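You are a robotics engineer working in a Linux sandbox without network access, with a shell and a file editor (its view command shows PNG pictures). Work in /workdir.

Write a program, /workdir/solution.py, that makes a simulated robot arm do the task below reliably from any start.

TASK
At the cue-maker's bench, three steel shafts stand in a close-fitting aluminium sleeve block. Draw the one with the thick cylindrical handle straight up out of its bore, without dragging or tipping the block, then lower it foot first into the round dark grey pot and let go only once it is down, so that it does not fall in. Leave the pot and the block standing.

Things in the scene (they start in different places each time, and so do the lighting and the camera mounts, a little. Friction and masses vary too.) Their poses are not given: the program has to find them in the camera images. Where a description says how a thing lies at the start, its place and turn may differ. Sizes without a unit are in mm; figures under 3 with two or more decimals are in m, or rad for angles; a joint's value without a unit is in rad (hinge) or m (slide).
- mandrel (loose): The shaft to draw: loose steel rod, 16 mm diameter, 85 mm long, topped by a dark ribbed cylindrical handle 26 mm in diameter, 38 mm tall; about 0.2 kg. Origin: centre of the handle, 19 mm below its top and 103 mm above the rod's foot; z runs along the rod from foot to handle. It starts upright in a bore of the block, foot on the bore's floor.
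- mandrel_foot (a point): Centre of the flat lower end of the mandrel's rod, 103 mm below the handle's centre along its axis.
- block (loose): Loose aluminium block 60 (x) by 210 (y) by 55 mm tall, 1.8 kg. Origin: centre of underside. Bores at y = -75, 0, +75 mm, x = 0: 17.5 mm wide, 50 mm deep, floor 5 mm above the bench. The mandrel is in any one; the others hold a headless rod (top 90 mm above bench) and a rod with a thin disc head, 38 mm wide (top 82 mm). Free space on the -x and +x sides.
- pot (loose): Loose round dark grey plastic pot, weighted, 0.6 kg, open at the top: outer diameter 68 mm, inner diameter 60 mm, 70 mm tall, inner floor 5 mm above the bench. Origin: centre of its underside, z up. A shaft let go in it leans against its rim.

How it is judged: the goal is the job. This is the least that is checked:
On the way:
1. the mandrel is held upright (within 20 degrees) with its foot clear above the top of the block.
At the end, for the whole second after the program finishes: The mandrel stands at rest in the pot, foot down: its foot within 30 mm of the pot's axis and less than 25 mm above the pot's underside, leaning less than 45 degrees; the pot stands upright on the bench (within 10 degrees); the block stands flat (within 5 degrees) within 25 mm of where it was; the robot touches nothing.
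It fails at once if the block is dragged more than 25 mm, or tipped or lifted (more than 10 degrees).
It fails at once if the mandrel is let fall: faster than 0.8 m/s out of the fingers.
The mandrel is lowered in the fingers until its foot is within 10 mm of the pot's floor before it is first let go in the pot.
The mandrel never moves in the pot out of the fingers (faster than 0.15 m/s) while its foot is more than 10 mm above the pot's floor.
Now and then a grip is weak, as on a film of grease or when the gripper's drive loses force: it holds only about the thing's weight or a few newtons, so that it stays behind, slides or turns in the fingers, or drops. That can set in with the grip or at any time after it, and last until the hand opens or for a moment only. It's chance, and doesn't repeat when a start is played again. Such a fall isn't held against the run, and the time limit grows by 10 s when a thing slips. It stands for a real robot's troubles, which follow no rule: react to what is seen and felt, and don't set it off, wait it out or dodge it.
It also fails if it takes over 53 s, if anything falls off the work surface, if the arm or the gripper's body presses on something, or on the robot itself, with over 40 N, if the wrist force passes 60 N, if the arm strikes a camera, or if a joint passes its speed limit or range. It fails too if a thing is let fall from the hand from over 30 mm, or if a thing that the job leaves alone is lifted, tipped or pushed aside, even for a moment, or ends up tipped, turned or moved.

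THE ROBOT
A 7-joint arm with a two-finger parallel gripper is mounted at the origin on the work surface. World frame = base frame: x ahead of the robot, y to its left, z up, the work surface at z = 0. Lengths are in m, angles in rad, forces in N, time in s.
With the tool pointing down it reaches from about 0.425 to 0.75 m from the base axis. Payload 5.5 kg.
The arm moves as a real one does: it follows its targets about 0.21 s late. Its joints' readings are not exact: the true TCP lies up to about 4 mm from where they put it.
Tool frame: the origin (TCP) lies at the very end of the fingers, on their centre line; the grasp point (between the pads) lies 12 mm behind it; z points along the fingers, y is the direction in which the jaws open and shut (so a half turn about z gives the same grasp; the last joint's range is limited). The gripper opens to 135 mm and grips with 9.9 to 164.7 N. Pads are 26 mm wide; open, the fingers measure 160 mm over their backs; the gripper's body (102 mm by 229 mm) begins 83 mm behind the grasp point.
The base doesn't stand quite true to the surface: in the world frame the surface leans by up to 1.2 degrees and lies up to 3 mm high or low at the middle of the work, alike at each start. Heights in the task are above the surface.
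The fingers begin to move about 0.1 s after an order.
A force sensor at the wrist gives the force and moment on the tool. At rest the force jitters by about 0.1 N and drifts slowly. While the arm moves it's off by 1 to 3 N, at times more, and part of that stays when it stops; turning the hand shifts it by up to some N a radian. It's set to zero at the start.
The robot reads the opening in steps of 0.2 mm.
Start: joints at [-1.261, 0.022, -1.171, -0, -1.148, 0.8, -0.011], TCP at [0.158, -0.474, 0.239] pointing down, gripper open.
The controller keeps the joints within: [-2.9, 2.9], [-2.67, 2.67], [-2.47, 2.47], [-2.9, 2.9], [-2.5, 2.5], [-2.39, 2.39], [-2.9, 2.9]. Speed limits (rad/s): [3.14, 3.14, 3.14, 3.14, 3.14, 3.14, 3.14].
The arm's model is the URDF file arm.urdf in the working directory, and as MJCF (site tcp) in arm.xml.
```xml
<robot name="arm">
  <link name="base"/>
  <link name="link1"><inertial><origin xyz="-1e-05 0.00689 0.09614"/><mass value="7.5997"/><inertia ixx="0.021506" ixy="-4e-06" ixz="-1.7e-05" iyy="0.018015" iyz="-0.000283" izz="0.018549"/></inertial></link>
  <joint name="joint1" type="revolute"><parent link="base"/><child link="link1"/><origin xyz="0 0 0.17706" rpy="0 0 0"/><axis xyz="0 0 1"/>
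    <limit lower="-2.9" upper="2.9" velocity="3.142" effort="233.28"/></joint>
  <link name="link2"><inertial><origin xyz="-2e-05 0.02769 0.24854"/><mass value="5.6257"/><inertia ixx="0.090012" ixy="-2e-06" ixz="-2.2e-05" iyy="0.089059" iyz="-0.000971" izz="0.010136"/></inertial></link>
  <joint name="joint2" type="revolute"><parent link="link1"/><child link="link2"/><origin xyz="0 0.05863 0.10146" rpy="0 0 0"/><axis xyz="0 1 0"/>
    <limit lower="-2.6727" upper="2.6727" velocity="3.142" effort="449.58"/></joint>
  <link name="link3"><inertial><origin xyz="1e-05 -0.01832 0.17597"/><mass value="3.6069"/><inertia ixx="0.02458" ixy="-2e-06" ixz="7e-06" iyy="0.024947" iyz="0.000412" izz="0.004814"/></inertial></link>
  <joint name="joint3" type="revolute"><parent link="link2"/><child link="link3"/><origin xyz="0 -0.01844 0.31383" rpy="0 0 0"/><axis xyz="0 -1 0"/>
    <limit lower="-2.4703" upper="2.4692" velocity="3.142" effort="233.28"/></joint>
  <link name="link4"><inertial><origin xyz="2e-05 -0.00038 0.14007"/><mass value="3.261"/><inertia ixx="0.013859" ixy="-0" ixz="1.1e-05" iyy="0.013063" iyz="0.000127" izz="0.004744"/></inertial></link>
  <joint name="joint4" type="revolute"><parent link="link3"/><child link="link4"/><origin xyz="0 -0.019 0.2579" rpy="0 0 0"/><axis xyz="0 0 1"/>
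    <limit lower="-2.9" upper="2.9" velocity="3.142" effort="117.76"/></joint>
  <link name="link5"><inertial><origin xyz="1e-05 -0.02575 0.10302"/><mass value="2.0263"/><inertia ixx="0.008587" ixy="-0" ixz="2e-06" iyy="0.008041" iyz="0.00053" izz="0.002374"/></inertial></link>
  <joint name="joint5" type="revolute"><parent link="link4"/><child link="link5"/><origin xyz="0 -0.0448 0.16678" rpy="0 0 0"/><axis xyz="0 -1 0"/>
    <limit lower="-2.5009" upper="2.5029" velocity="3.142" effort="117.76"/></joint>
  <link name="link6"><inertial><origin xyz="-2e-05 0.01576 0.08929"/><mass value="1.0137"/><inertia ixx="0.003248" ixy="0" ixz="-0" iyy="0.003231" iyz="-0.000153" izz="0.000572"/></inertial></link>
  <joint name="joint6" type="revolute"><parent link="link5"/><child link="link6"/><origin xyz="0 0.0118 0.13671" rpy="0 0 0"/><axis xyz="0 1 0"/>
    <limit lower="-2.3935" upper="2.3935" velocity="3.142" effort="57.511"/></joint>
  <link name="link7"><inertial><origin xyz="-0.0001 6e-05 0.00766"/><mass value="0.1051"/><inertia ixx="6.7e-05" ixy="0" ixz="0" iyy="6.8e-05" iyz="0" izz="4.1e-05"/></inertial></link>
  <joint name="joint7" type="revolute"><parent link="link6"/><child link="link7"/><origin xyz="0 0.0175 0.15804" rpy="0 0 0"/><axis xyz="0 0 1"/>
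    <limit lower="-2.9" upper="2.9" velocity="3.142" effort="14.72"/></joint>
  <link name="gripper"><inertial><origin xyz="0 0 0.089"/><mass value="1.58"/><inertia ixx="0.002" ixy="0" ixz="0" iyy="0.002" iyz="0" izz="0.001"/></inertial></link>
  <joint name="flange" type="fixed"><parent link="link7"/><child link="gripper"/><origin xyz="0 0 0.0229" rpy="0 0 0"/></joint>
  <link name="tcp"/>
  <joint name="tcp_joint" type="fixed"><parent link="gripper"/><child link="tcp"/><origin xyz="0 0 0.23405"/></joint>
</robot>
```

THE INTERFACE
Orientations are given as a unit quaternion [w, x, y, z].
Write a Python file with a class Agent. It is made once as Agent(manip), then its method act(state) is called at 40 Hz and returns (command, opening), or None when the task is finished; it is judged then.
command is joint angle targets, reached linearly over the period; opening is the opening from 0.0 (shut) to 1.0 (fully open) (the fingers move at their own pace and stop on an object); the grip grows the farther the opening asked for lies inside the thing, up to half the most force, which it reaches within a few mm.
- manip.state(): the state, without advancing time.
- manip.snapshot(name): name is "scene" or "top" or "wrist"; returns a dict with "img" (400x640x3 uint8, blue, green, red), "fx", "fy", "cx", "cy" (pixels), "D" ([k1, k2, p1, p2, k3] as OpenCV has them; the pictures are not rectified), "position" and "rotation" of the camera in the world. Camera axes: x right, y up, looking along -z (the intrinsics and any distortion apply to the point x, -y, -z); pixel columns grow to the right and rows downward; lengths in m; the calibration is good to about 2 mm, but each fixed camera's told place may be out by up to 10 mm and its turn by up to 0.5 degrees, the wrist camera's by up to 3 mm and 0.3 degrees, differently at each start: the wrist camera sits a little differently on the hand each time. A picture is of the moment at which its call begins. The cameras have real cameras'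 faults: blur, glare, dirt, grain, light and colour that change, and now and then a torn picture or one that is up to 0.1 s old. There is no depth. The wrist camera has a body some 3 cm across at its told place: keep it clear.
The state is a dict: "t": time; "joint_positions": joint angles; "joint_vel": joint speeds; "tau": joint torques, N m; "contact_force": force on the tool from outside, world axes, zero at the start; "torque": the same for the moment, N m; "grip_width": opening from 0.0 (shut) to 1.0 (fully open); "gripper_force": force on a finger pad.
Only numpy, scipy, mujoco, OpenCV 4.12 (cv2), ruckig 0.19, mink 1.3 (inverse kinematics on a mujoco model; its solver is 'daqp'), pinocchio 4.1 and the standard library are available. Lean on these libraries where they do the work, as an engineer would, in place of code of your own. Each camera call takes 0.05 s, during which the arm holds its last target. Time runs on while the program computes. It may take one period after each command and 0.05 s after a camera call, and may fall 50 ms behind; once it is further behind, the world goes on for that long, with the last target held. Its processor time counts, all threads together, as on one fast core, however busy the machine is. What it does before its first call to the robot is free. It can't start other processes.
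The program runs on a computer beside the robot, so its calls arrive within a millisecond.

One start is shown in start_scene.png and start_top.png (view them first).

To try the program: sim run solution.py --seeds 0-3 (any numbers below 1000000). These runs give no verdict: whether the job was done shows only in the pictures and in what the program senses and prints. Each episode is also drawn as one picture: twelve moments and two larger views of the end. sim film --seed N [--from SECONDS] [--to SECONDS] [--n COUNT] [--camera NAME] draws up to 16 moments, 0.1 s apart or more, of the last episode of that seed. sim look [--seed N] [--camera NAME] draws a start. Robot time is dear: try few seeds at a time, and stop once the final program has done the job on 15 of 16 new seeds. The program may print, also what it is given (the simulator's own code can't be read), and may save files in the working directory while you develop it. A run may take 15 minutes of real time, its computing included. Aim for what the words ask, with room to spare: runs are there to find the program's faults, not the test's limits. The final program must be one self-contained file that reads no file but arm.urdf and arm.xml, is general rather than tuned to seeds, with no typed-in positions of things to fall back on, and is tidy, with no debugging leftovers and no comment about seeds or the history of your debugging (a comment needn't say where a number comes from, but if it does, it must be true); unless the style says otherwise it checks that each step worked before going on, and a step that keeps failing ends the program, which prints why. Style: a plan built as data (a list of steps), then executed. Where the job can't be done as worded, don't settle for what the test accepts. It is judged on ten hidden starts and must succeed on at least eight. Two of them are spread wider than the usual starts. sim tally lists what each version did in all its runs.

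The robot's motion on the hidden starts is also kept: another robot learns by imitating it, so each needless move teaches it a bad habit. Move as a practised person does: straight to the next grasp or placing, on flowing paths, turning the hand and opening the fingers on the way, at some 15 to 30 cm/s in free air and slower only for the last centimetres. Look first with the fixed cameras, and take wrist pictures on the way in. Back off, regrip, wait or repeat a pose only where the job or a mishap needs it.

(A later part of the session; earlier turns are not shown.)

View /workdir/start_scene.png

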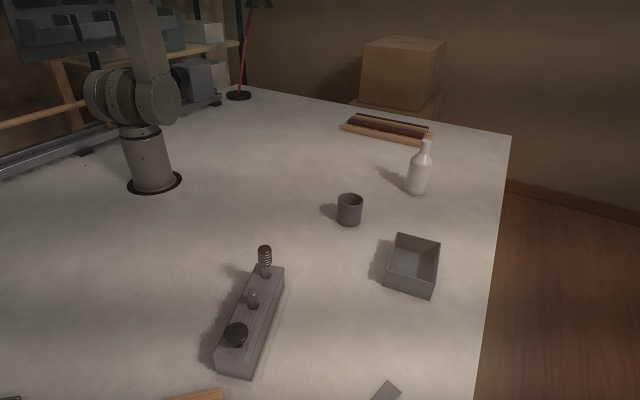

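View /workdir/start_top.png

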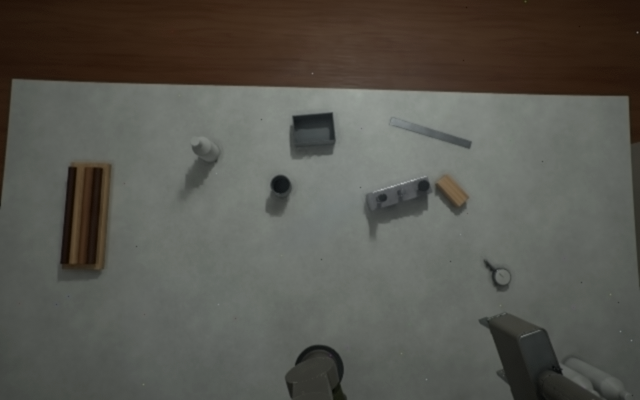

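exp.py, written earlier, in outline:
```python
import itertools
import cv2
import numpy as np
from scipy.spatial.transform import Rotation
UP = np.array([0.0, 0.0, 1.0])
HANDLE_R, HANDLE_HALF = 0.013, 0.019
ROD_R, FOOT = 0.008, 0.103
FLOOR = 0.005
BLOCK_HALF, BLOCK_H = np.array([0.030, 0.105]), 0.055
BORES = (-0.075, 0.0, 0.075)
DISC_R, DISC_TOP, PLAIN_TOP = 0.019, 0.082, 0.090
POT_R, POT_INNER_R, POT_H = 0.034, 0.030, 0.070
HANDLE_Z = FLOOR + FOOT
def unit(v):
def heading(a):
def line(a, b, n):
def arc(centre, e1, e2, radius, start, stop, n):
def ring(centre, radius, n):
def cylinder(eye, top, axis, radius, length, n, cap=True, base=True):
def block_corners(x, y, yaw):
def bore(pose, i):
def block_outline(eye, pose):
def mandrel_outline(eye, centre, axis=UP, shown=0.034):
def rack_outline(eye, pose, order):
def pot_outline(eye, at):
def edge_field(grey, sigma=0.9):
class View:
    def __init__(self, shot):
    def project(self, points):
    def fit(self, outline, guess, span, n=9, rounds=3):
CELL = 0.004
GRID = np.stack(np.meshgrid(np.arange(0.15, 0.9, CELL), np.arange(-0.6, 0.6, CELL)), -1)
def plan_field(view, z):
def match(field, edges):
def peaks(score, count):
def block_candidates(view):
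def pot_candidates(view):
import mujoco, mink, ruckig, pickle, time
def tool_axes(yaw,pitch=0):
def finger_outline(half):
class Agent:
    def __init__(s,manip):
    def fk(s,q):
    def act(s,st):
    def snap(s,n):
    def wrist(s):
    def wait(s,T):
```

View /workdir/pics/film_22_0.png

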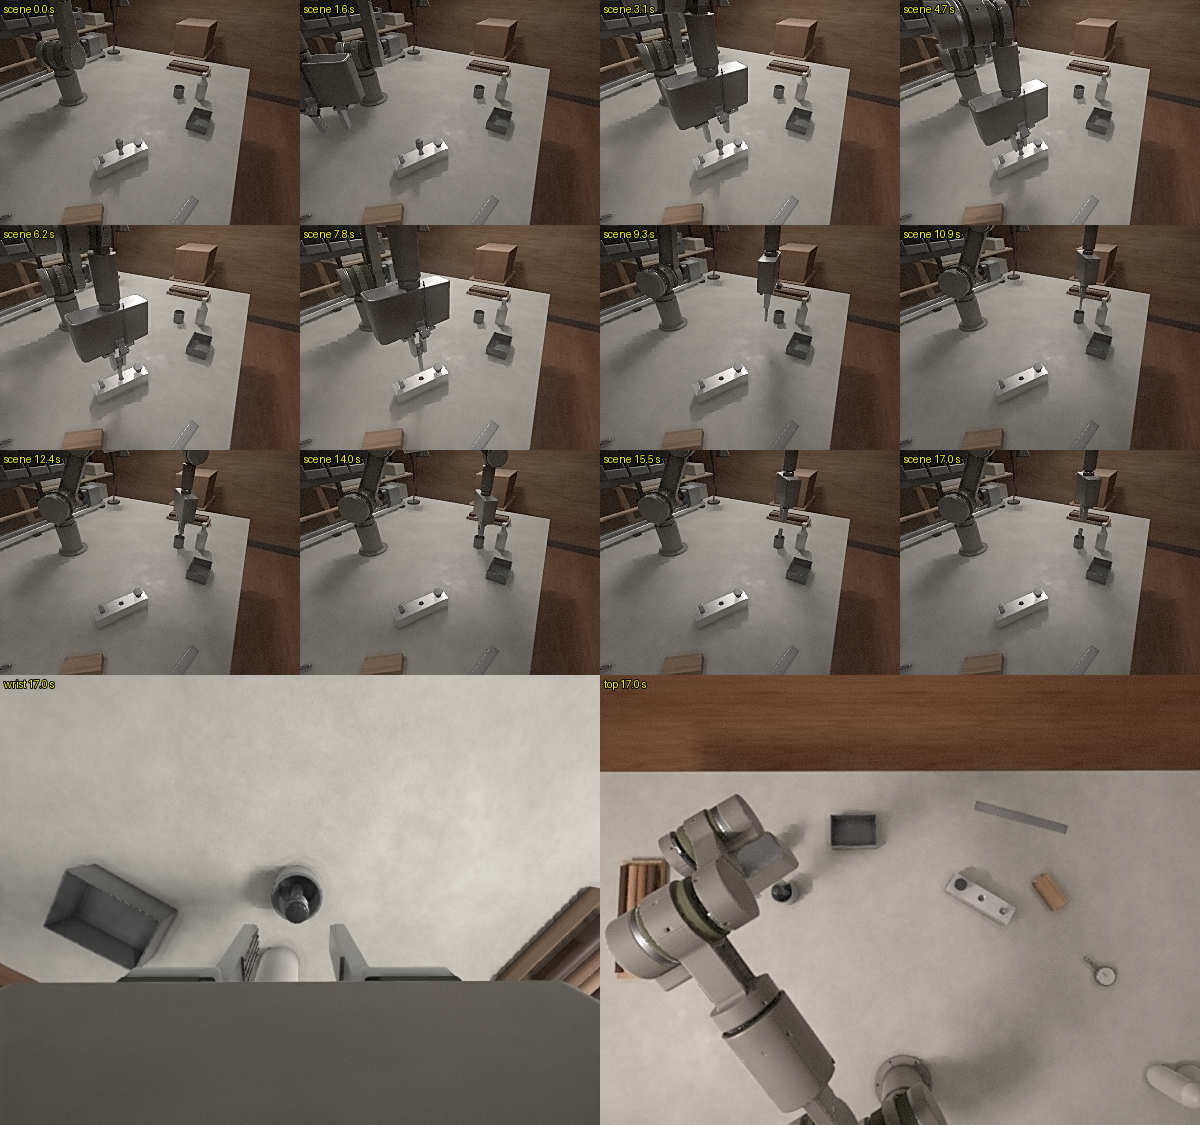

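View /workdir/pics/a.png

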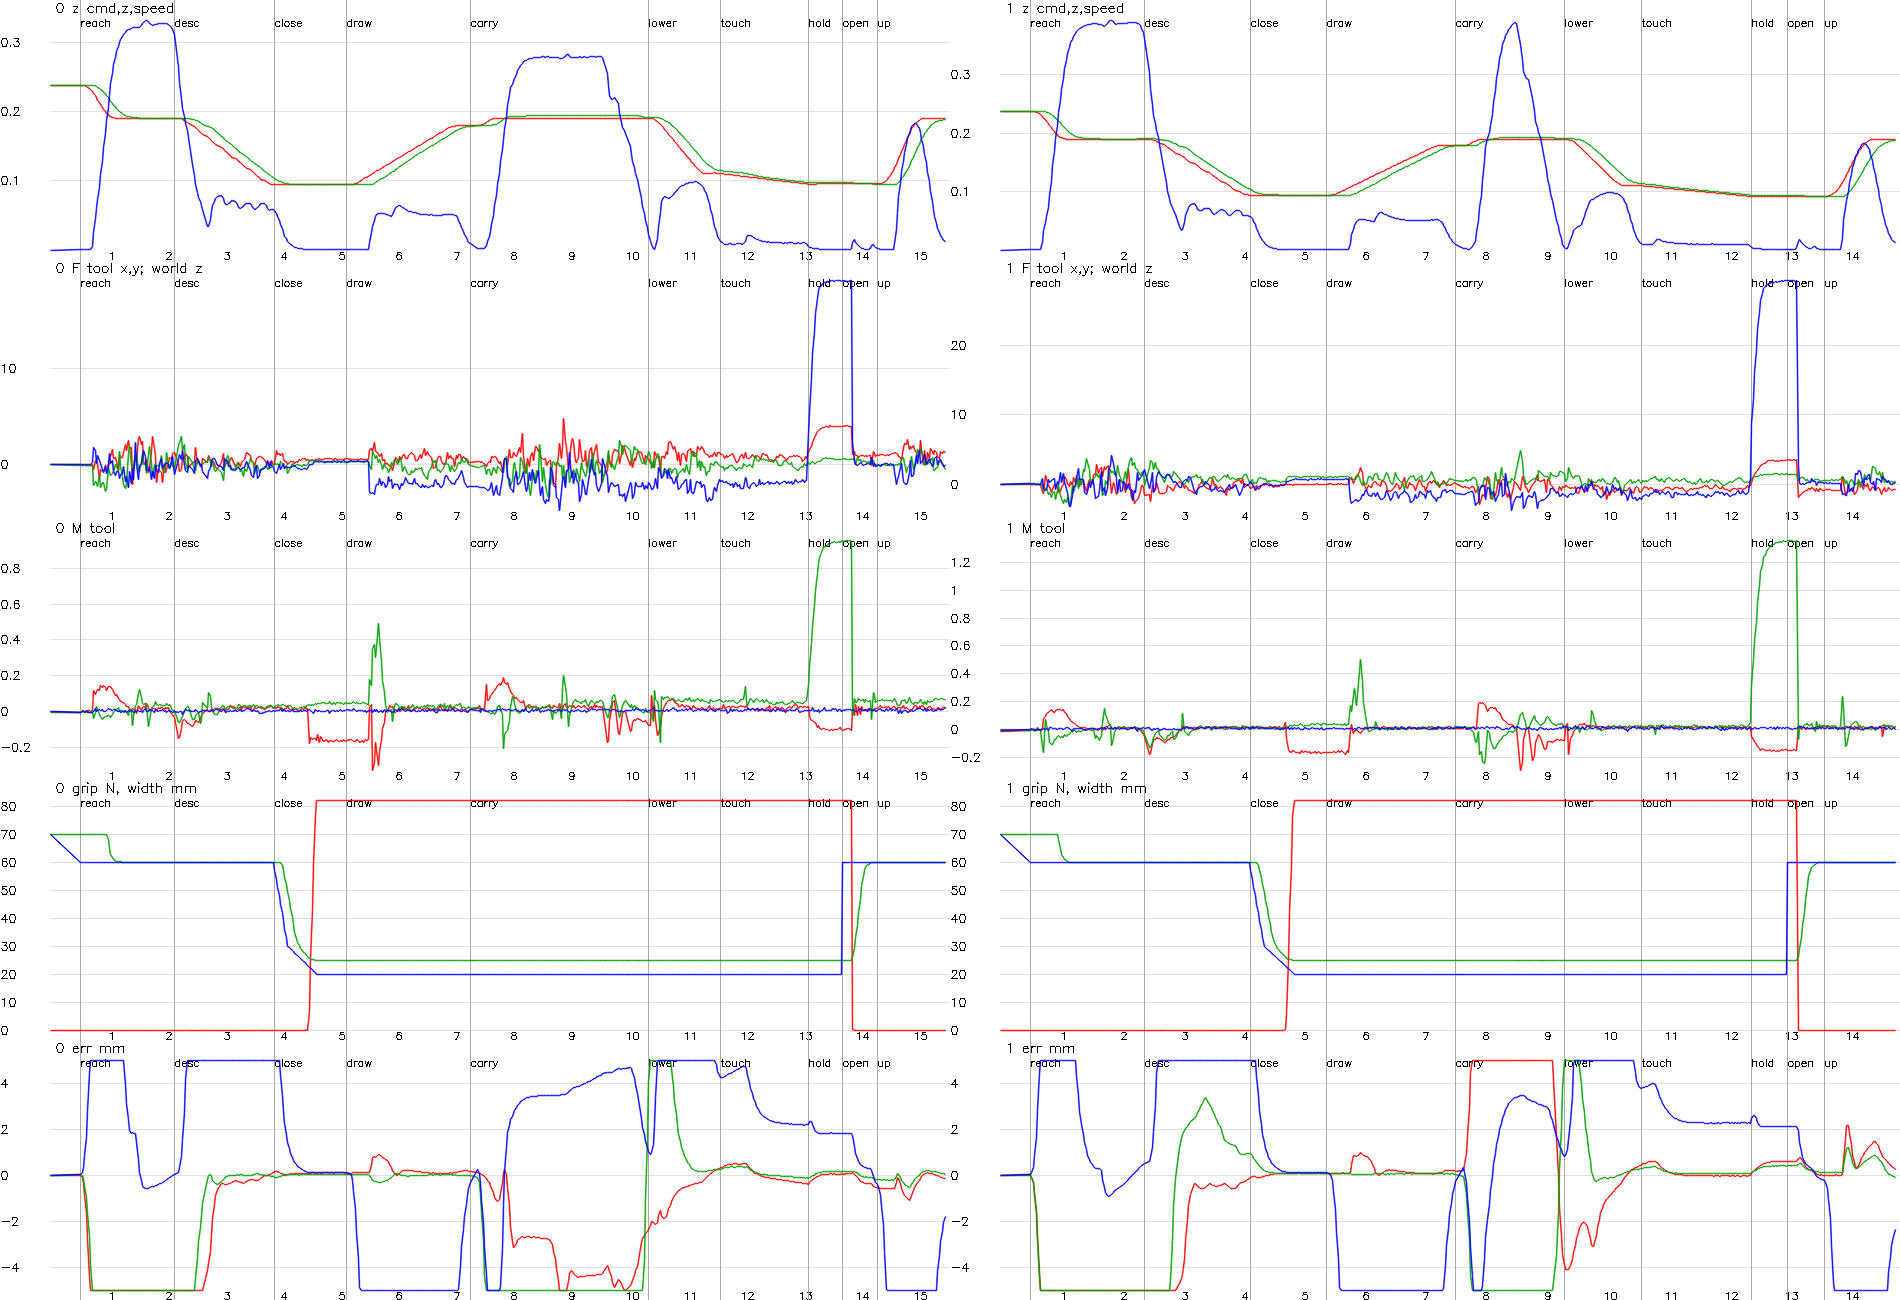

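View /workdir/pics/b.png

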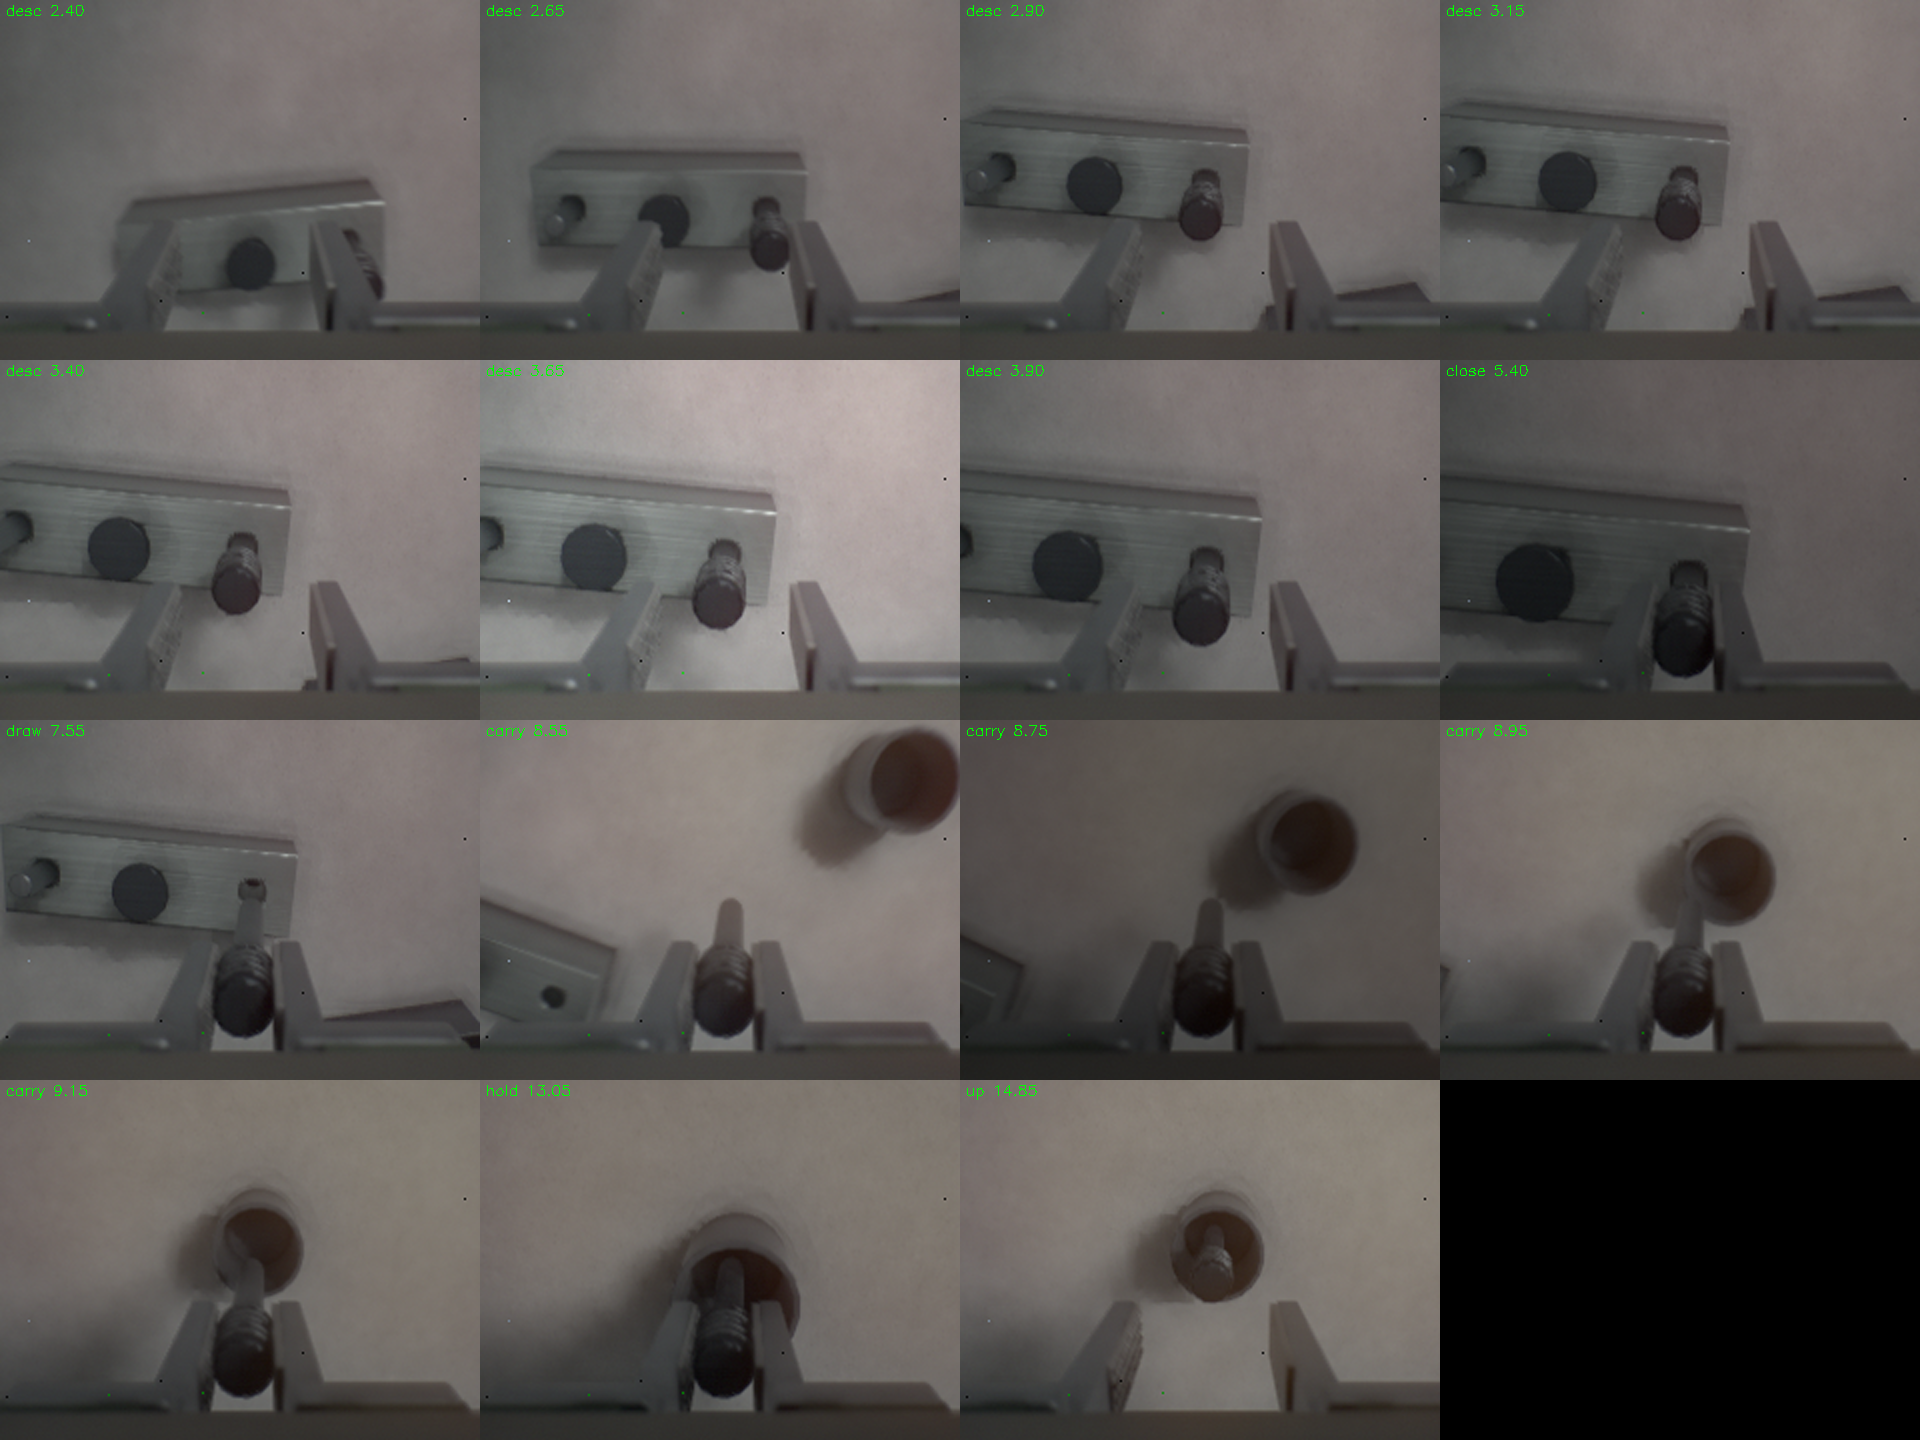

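```bash
cd /workdir; cat > t3.py <<'E'
from exp import *
np.set_printoptions(precision=2,suppress=True,linewidth=200)
D=[pickle.load(open(f'data/s{i}.pkl','rb')) for i in range(20)]
m=mujoco.MjModel.from_xml_path('arm.xml');d=mujoco.MjData(m);d.qpos[:]=D[0]['state']['joint_positions'];mujoco.mj_kinematics(m,d)
Rt=d.site_xmat[0].reshape(3,3);p=d.site_xpos[0]
def hand(sh,R,p,mount=0):
    w=View(sh);w.eye=R.T@(w.eye-p)+mount;w.axes=R.T@w.axes;return w
F=finger_outline(OPEN/2);M=[]
for x in D:
    r=[hand(sh,Rt,p).fit(lambda e,x:F-[*x,0,0,0],(0,0,0),(.005,.005,.005),9,3) for sh in x['wrist']]
    print(r[0][0]*1000,r[1][0]*1000,round(r[0][1],2));M.append(r[0][0]*1000)
print(np.mean(M,0),np.std(M,0))
for s in(0,1):
    S=[x for x in pickle.load(open(f'data/r{s}.pkl','rb'))['shots'] if x['name']=='wrist']
    mount=hand(S[0],S[0]['R'],S[0]['p']).fit(lambda e,x:F-[*x,0,0,0],(0,0,0),(.005,.005,.005),9,3)[0]
    for x in S[8:]:
        w=hand(x,S[0]['R'],S[0]['p']);w0=hand(S[0],S[0]['R'],S[0]['p'],mount);w.eye,w.axes=w0.eye,w0.axes
        f=lambda e,x:mandrel_outline(e,np.array([0,x[2],-.014+x[0]]),np.array([np.sin(x[1]),0,-np.cos(x[1])]),.084)
        t=time.process_time();r=[w.fit(f,(a,0,0),(.008,.15,.001),9,3) for a in(0,.014,.028)]
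        print(x['tag'],[(a*[1000,57,1000],round(b,2)) for a,b in r],round(time.process_time()-t,3))
# bottle top by triangulation
from scipy.optimize import least_squares
for s,a,b in((0,(190,147),(411,128)),(4,(190,153),(412,131)),(16,(186,166),(395,126))):
    t,c=View(D[s]['top'][0]),View(D[s]['scene'][0])
    r=least_squares(lambda P:np.r_[t.project(P)-a,c.project(P)-b],[.7,.4,.15]);print(r.x*1000,r.fun)
E
OMP_NUM_THREADS=1 python3 t3.py; sim film --seed 0 --from 11 --to 14 --n 4 --camera scene
```

```text
[ 0.98 -0.59  0.42] [ 0.98 -0.59  0.29] 0.77
[ 0.66  2.23 -0.15] [0.66 2.23 0.05] 0.73
[ 1.52 -0.12 -1.13] [ 1.4  -0.12 -0.76] 0.74
[-0.86  0.27  0.35] [-0.86  0.27  0.47] 0.77
[-0.98  0.   -2.79] [-0.98  0.   -2.79] 0.73
[-2.77 -0.39 -2.74] [-2.77 -0.39 -2.62] 0.75
[-0.63 -0.74  2.03] [-0.63 -0.74  2.03] 0.74
[-0.39  0.86  0.  ] [-0.39  0.86  0.  ] 0.8
[0.   1.13 0.51] [0.   1.13 0.51] 0.82
[-0.86 -1.13  0.47] [-0.86 -1.13  0.47] 0.75
[ 1.13  2.38 -2.62] [ 1.13  2.38 -2.62] 0.71
[ 1.99 -0.98 -1.87] [ 1.99 -0.86 -1.87] 0.62
[-1.64  0.74  0.9 ] [-1.52  0.71  0.93] 0.78
[-0.86 -1.37  0.59] [-0.86 -1.25  0.59] 0.78
[ 0.51 -0.27  0.62] [ 0.39 -0.27  0.74] 0.77
[-0.98  3.09  1.62] [-0.98  3.21  0.98] 0.79
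[0.86 0.71 0.9 ] [0.86 0.71 0.86] 0.78
[-2.38  0.74  0.88] [-2.5   0.74  1.37] 0.76
[ 1.1  -0.12  1.27] [ 1.1  -0.12  1.27] 0.68
[-0.12  1.99 -0.62] [-0.12  1.99 -0.62] 0.78
[-0.19  0.42 -0.07] [1.25 1.22 1.41]
close [(array([ 0.95, -1.68,  0.  ]), 0.63), (array([ 3.11, -5.04,  0.21]), 0.6), (array([25.77,  2.6 , -0.13]), 0.43)] 0.025
draw [(array([-1.38,  1.72,  0.12]), 0.65), (array([ 3.7 , -5.54,  0.26]), 0.62), (array([21.25,  6.2 ,  0.05]), 0.41)] 0.024
carry [(array([-3.38,  5.08, -0.07]), 0.65), (array([ 3.89, -5.88, -0.09]), 0.53), (array([17.89,  5.74,  0.95]), 0.33)] 0.025
carry [(array([-3.25,  5.15, -0.41]), 0.59), (array([ 2.72, -5.46, -0.46]), 0.5), (array([18.13,  5.02, -0.52]), 0.25)] 0.023
carry [(array([-1.77,  1.93,  0.31]), 0.57), (array([  4.52, -10.55,  -0.7 ]), 0.53), (array([16.72,  4.9 , -0.67]), 0.33)] 0.024
carry [(array([-5.18,  7.88, -0.77]), 0.6), (array([ 3.5 , -4.66, -0.35]), 0.48), (array([16.72,  5.4 , -0.11]), 0.22)] 0.024
hold [(array([-0.62,  1.34, -0.32]), 0.62), (array([ 2.72, -2.91, -0.58]), 0.59), (array([22.  ,  5.95, -0.55]), 0.33)] 0.022
up [(array([-11.09, -11.64,   1.21]), 0.18), (array([ 2.72, -9.89,  0.64]), 0.04), (array([36.43, -4.73, -0.75]), 0.14)] 0.025
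close [(array([-0.62,  0.46, -0.27]), 0.59), (array([ 2.72, -8.59, -0.5 ]), 0.53), (array([22.43,  5.95,  0.2 ]), 0.42)] 0.024
draw [(array([-2.2 ,  2.14, -0.2 ]), 0.62), (array([ 2.72, -5.29,  0.06]), 0.56), (array([21.05,  5.74, -0.19]), 0.35)] 0.024
carry [(array([-2.62,  2.6 , -0.38]), 0.63), (array([ 2.72, -5.04, -0.35]), 0.48), (array([19.38,  5.74,  0.16]), 0.32)] 0.025
carry [(array([-2.82,  2.81, -0.27]), 0.61), (array([ 3.11, -5.67, -0.53]), 0.49), (array([19.18,  6.16,  0.27]), 0.32)] 0.027
carry [(array([-4.98,  5.54, -0.  ]), 0.58), (array([ 2.72, -5.04, -0.48]), 0.44), (array([18.52,  4.6 , -0.8 ]), 0.22)] 0.029
carry [(array([-4.98,  5.54, -0.06]), 0.56), (array([ 3.3 , -5.67, -0.44]), 0.46), (array([17.11,  4.62,  0.58]), 0.27)] 0.03
hold [(array([-0.62,  0.46, -0.3 ]), 0.65), (array([8.2 , 2.6 , 0.27]), 0.47), (array([16.72,  5.15,  0.08]), 0.46)] 0.026
up [(array([-11.28,  -5.36,   0.16]), 0.11), (array([  4.32, -10.09,   0.34]), 0.02), (array([32.43, -5.54, -0.09]), 0.04)] 0.026
[705.93 393.88 190.56] [ 0.35  1.17  1.12 -0.15]
[682.49 427.72 186.97] [ 0.19  0.61  0.57 -0.09]
[671.27 439.72 170.69] [-0.63 -1.77 -1.75  0.33]
picture: /workdir/pics/part_0_0.png
```

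```bash
cd /workdir; cat > t4.py <<'E'
from exp import *
np.set_printoptions(precision=2,suppress=True,linewidth=200)
def hand(sh,R,p,mount=0):
    w=View(sh);w.eye=R.T@(w.eye-p)+mount;w.axes=R.T@w.axes;return w
F=finger_outline(OPEN/2);out=[]
for s in(0,1):
    S=[x for x in pickle.load(open(f'data/r{s}.pkl','rb'))['shots'] if x['name']=='wrist']
    mount=hand(S[0],S[0]['R'],S[0]['p']).fit(lambda e,x:F-[*x,0,0,0],(0,0,0),(.005,.005,.005),9,3)[0]
    w=hand(S[0],S[0]['R'],S[0]['p'],mount)
    for x in (S[10],):
        im=cv2.resize(cv2.normalize(x['img'][205:305,290:360],None,0,400,cv2.NORM_MINMAX),None,fx=7,fy=7,interpolation=cv2.INTER_CUBIC);out.append(im.copy())
        for u in w.project(mandrel_outline(w.eye,np.array([0,0,-.014]),-UP,.084)[:,:3]): cv2.circle(im,tuple(((u-[290,205]+.5)*7).astype(int)),2,(0,255,0),-1)
        out.append(im)
cv2.imwrite('pics/a.png',np.hstack(out))
# bottle: two-cylinder model
def bottle(e,x,H): 
    b=np.array([x[0],x[1],0]);return np.vstack([cylinder(e,b+.10*UP,UP,x[2],.10,10,cap=False),cylinder(e,b+H*UP,UP,.013,.03,4,base=False)])
out=[]
for s in range(20):
    d=pickle.load(open(f'data/s{s}.pkl','rb'));v=View(d['scene'][0])
    r=max((v.fit(lambda e,x:bottle(e,x,.16)[:30],(a,b,.032),(.02,.02,.004),9,2) for a in np.arange(.62,.82,.03) for b in np.arange(.26,.54,.03)),key=lambda r:r[1])
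    b=np.array([*r[0][:2],0]);print(s,r[0]*1000,round(r[1],2))
    u0=v.project(b+.09*UP).astype(int)-[25,40];im=cv2.resize(d['scene'][0]['img'][u0[1]:u0[1]+80,u0[0]:u0[0]+50],None,fx=4,fy=4,interpolation=cv2.INTER_CUBIC)
    for z in (0,.15,.16,.17,.18,.19): cv2.circle(im,tuple(((v.project(b+z*UP)-u0+.5)*4).astype(int)),2,(0,0,255),-1)
    out.append(im)
cv2.imwrite('pics/b.png',np.vstack([np.hstack(out[:10]),np.hstack(out[10:])]))
E
OMP_NUM_THREADS=1 python3 t4.py
```

View /workdir/pics/a.png

View /workdir/pics/b.png

View /workdir/pics/part_0_0.png

```text
0 [703.44 421.56  31.31] 0.62
1 [731.88 381.25  30.38] 0.62
2 [733.44 443.13  30.31] 0.67
3 [640.   233.75  33.06] 0.68
4 [670.   491.88  34.  ] 0.4
5 [756.56 373.13  31.  ] 0.62
6 [680.   433.44  26.75] 0.46
7 [773.44 453.13  30.94] 0.51
8 [775.   378.44  31.  ] 0.46
9 [756.88 388.13  31.31] 0.75
10 [685.   466.25  29.69] 0.64
11 [681.56 456.88  31.06] 0.47
12 [775.   411.88  26.75] 0.63
13 [756.56 431.56  30.62] 0.71
14 [758.44 503.44  34.38] 0.33
15 [703.44 388.44  32.69] 0.51
16 [618.44 241.56  33.  ] 0.7
17 [723.13 360.    31.94] 0.68
18 [619.69 233.75  33.75] 0.67
19 [674.69 464.69  26.75] 0.46
```

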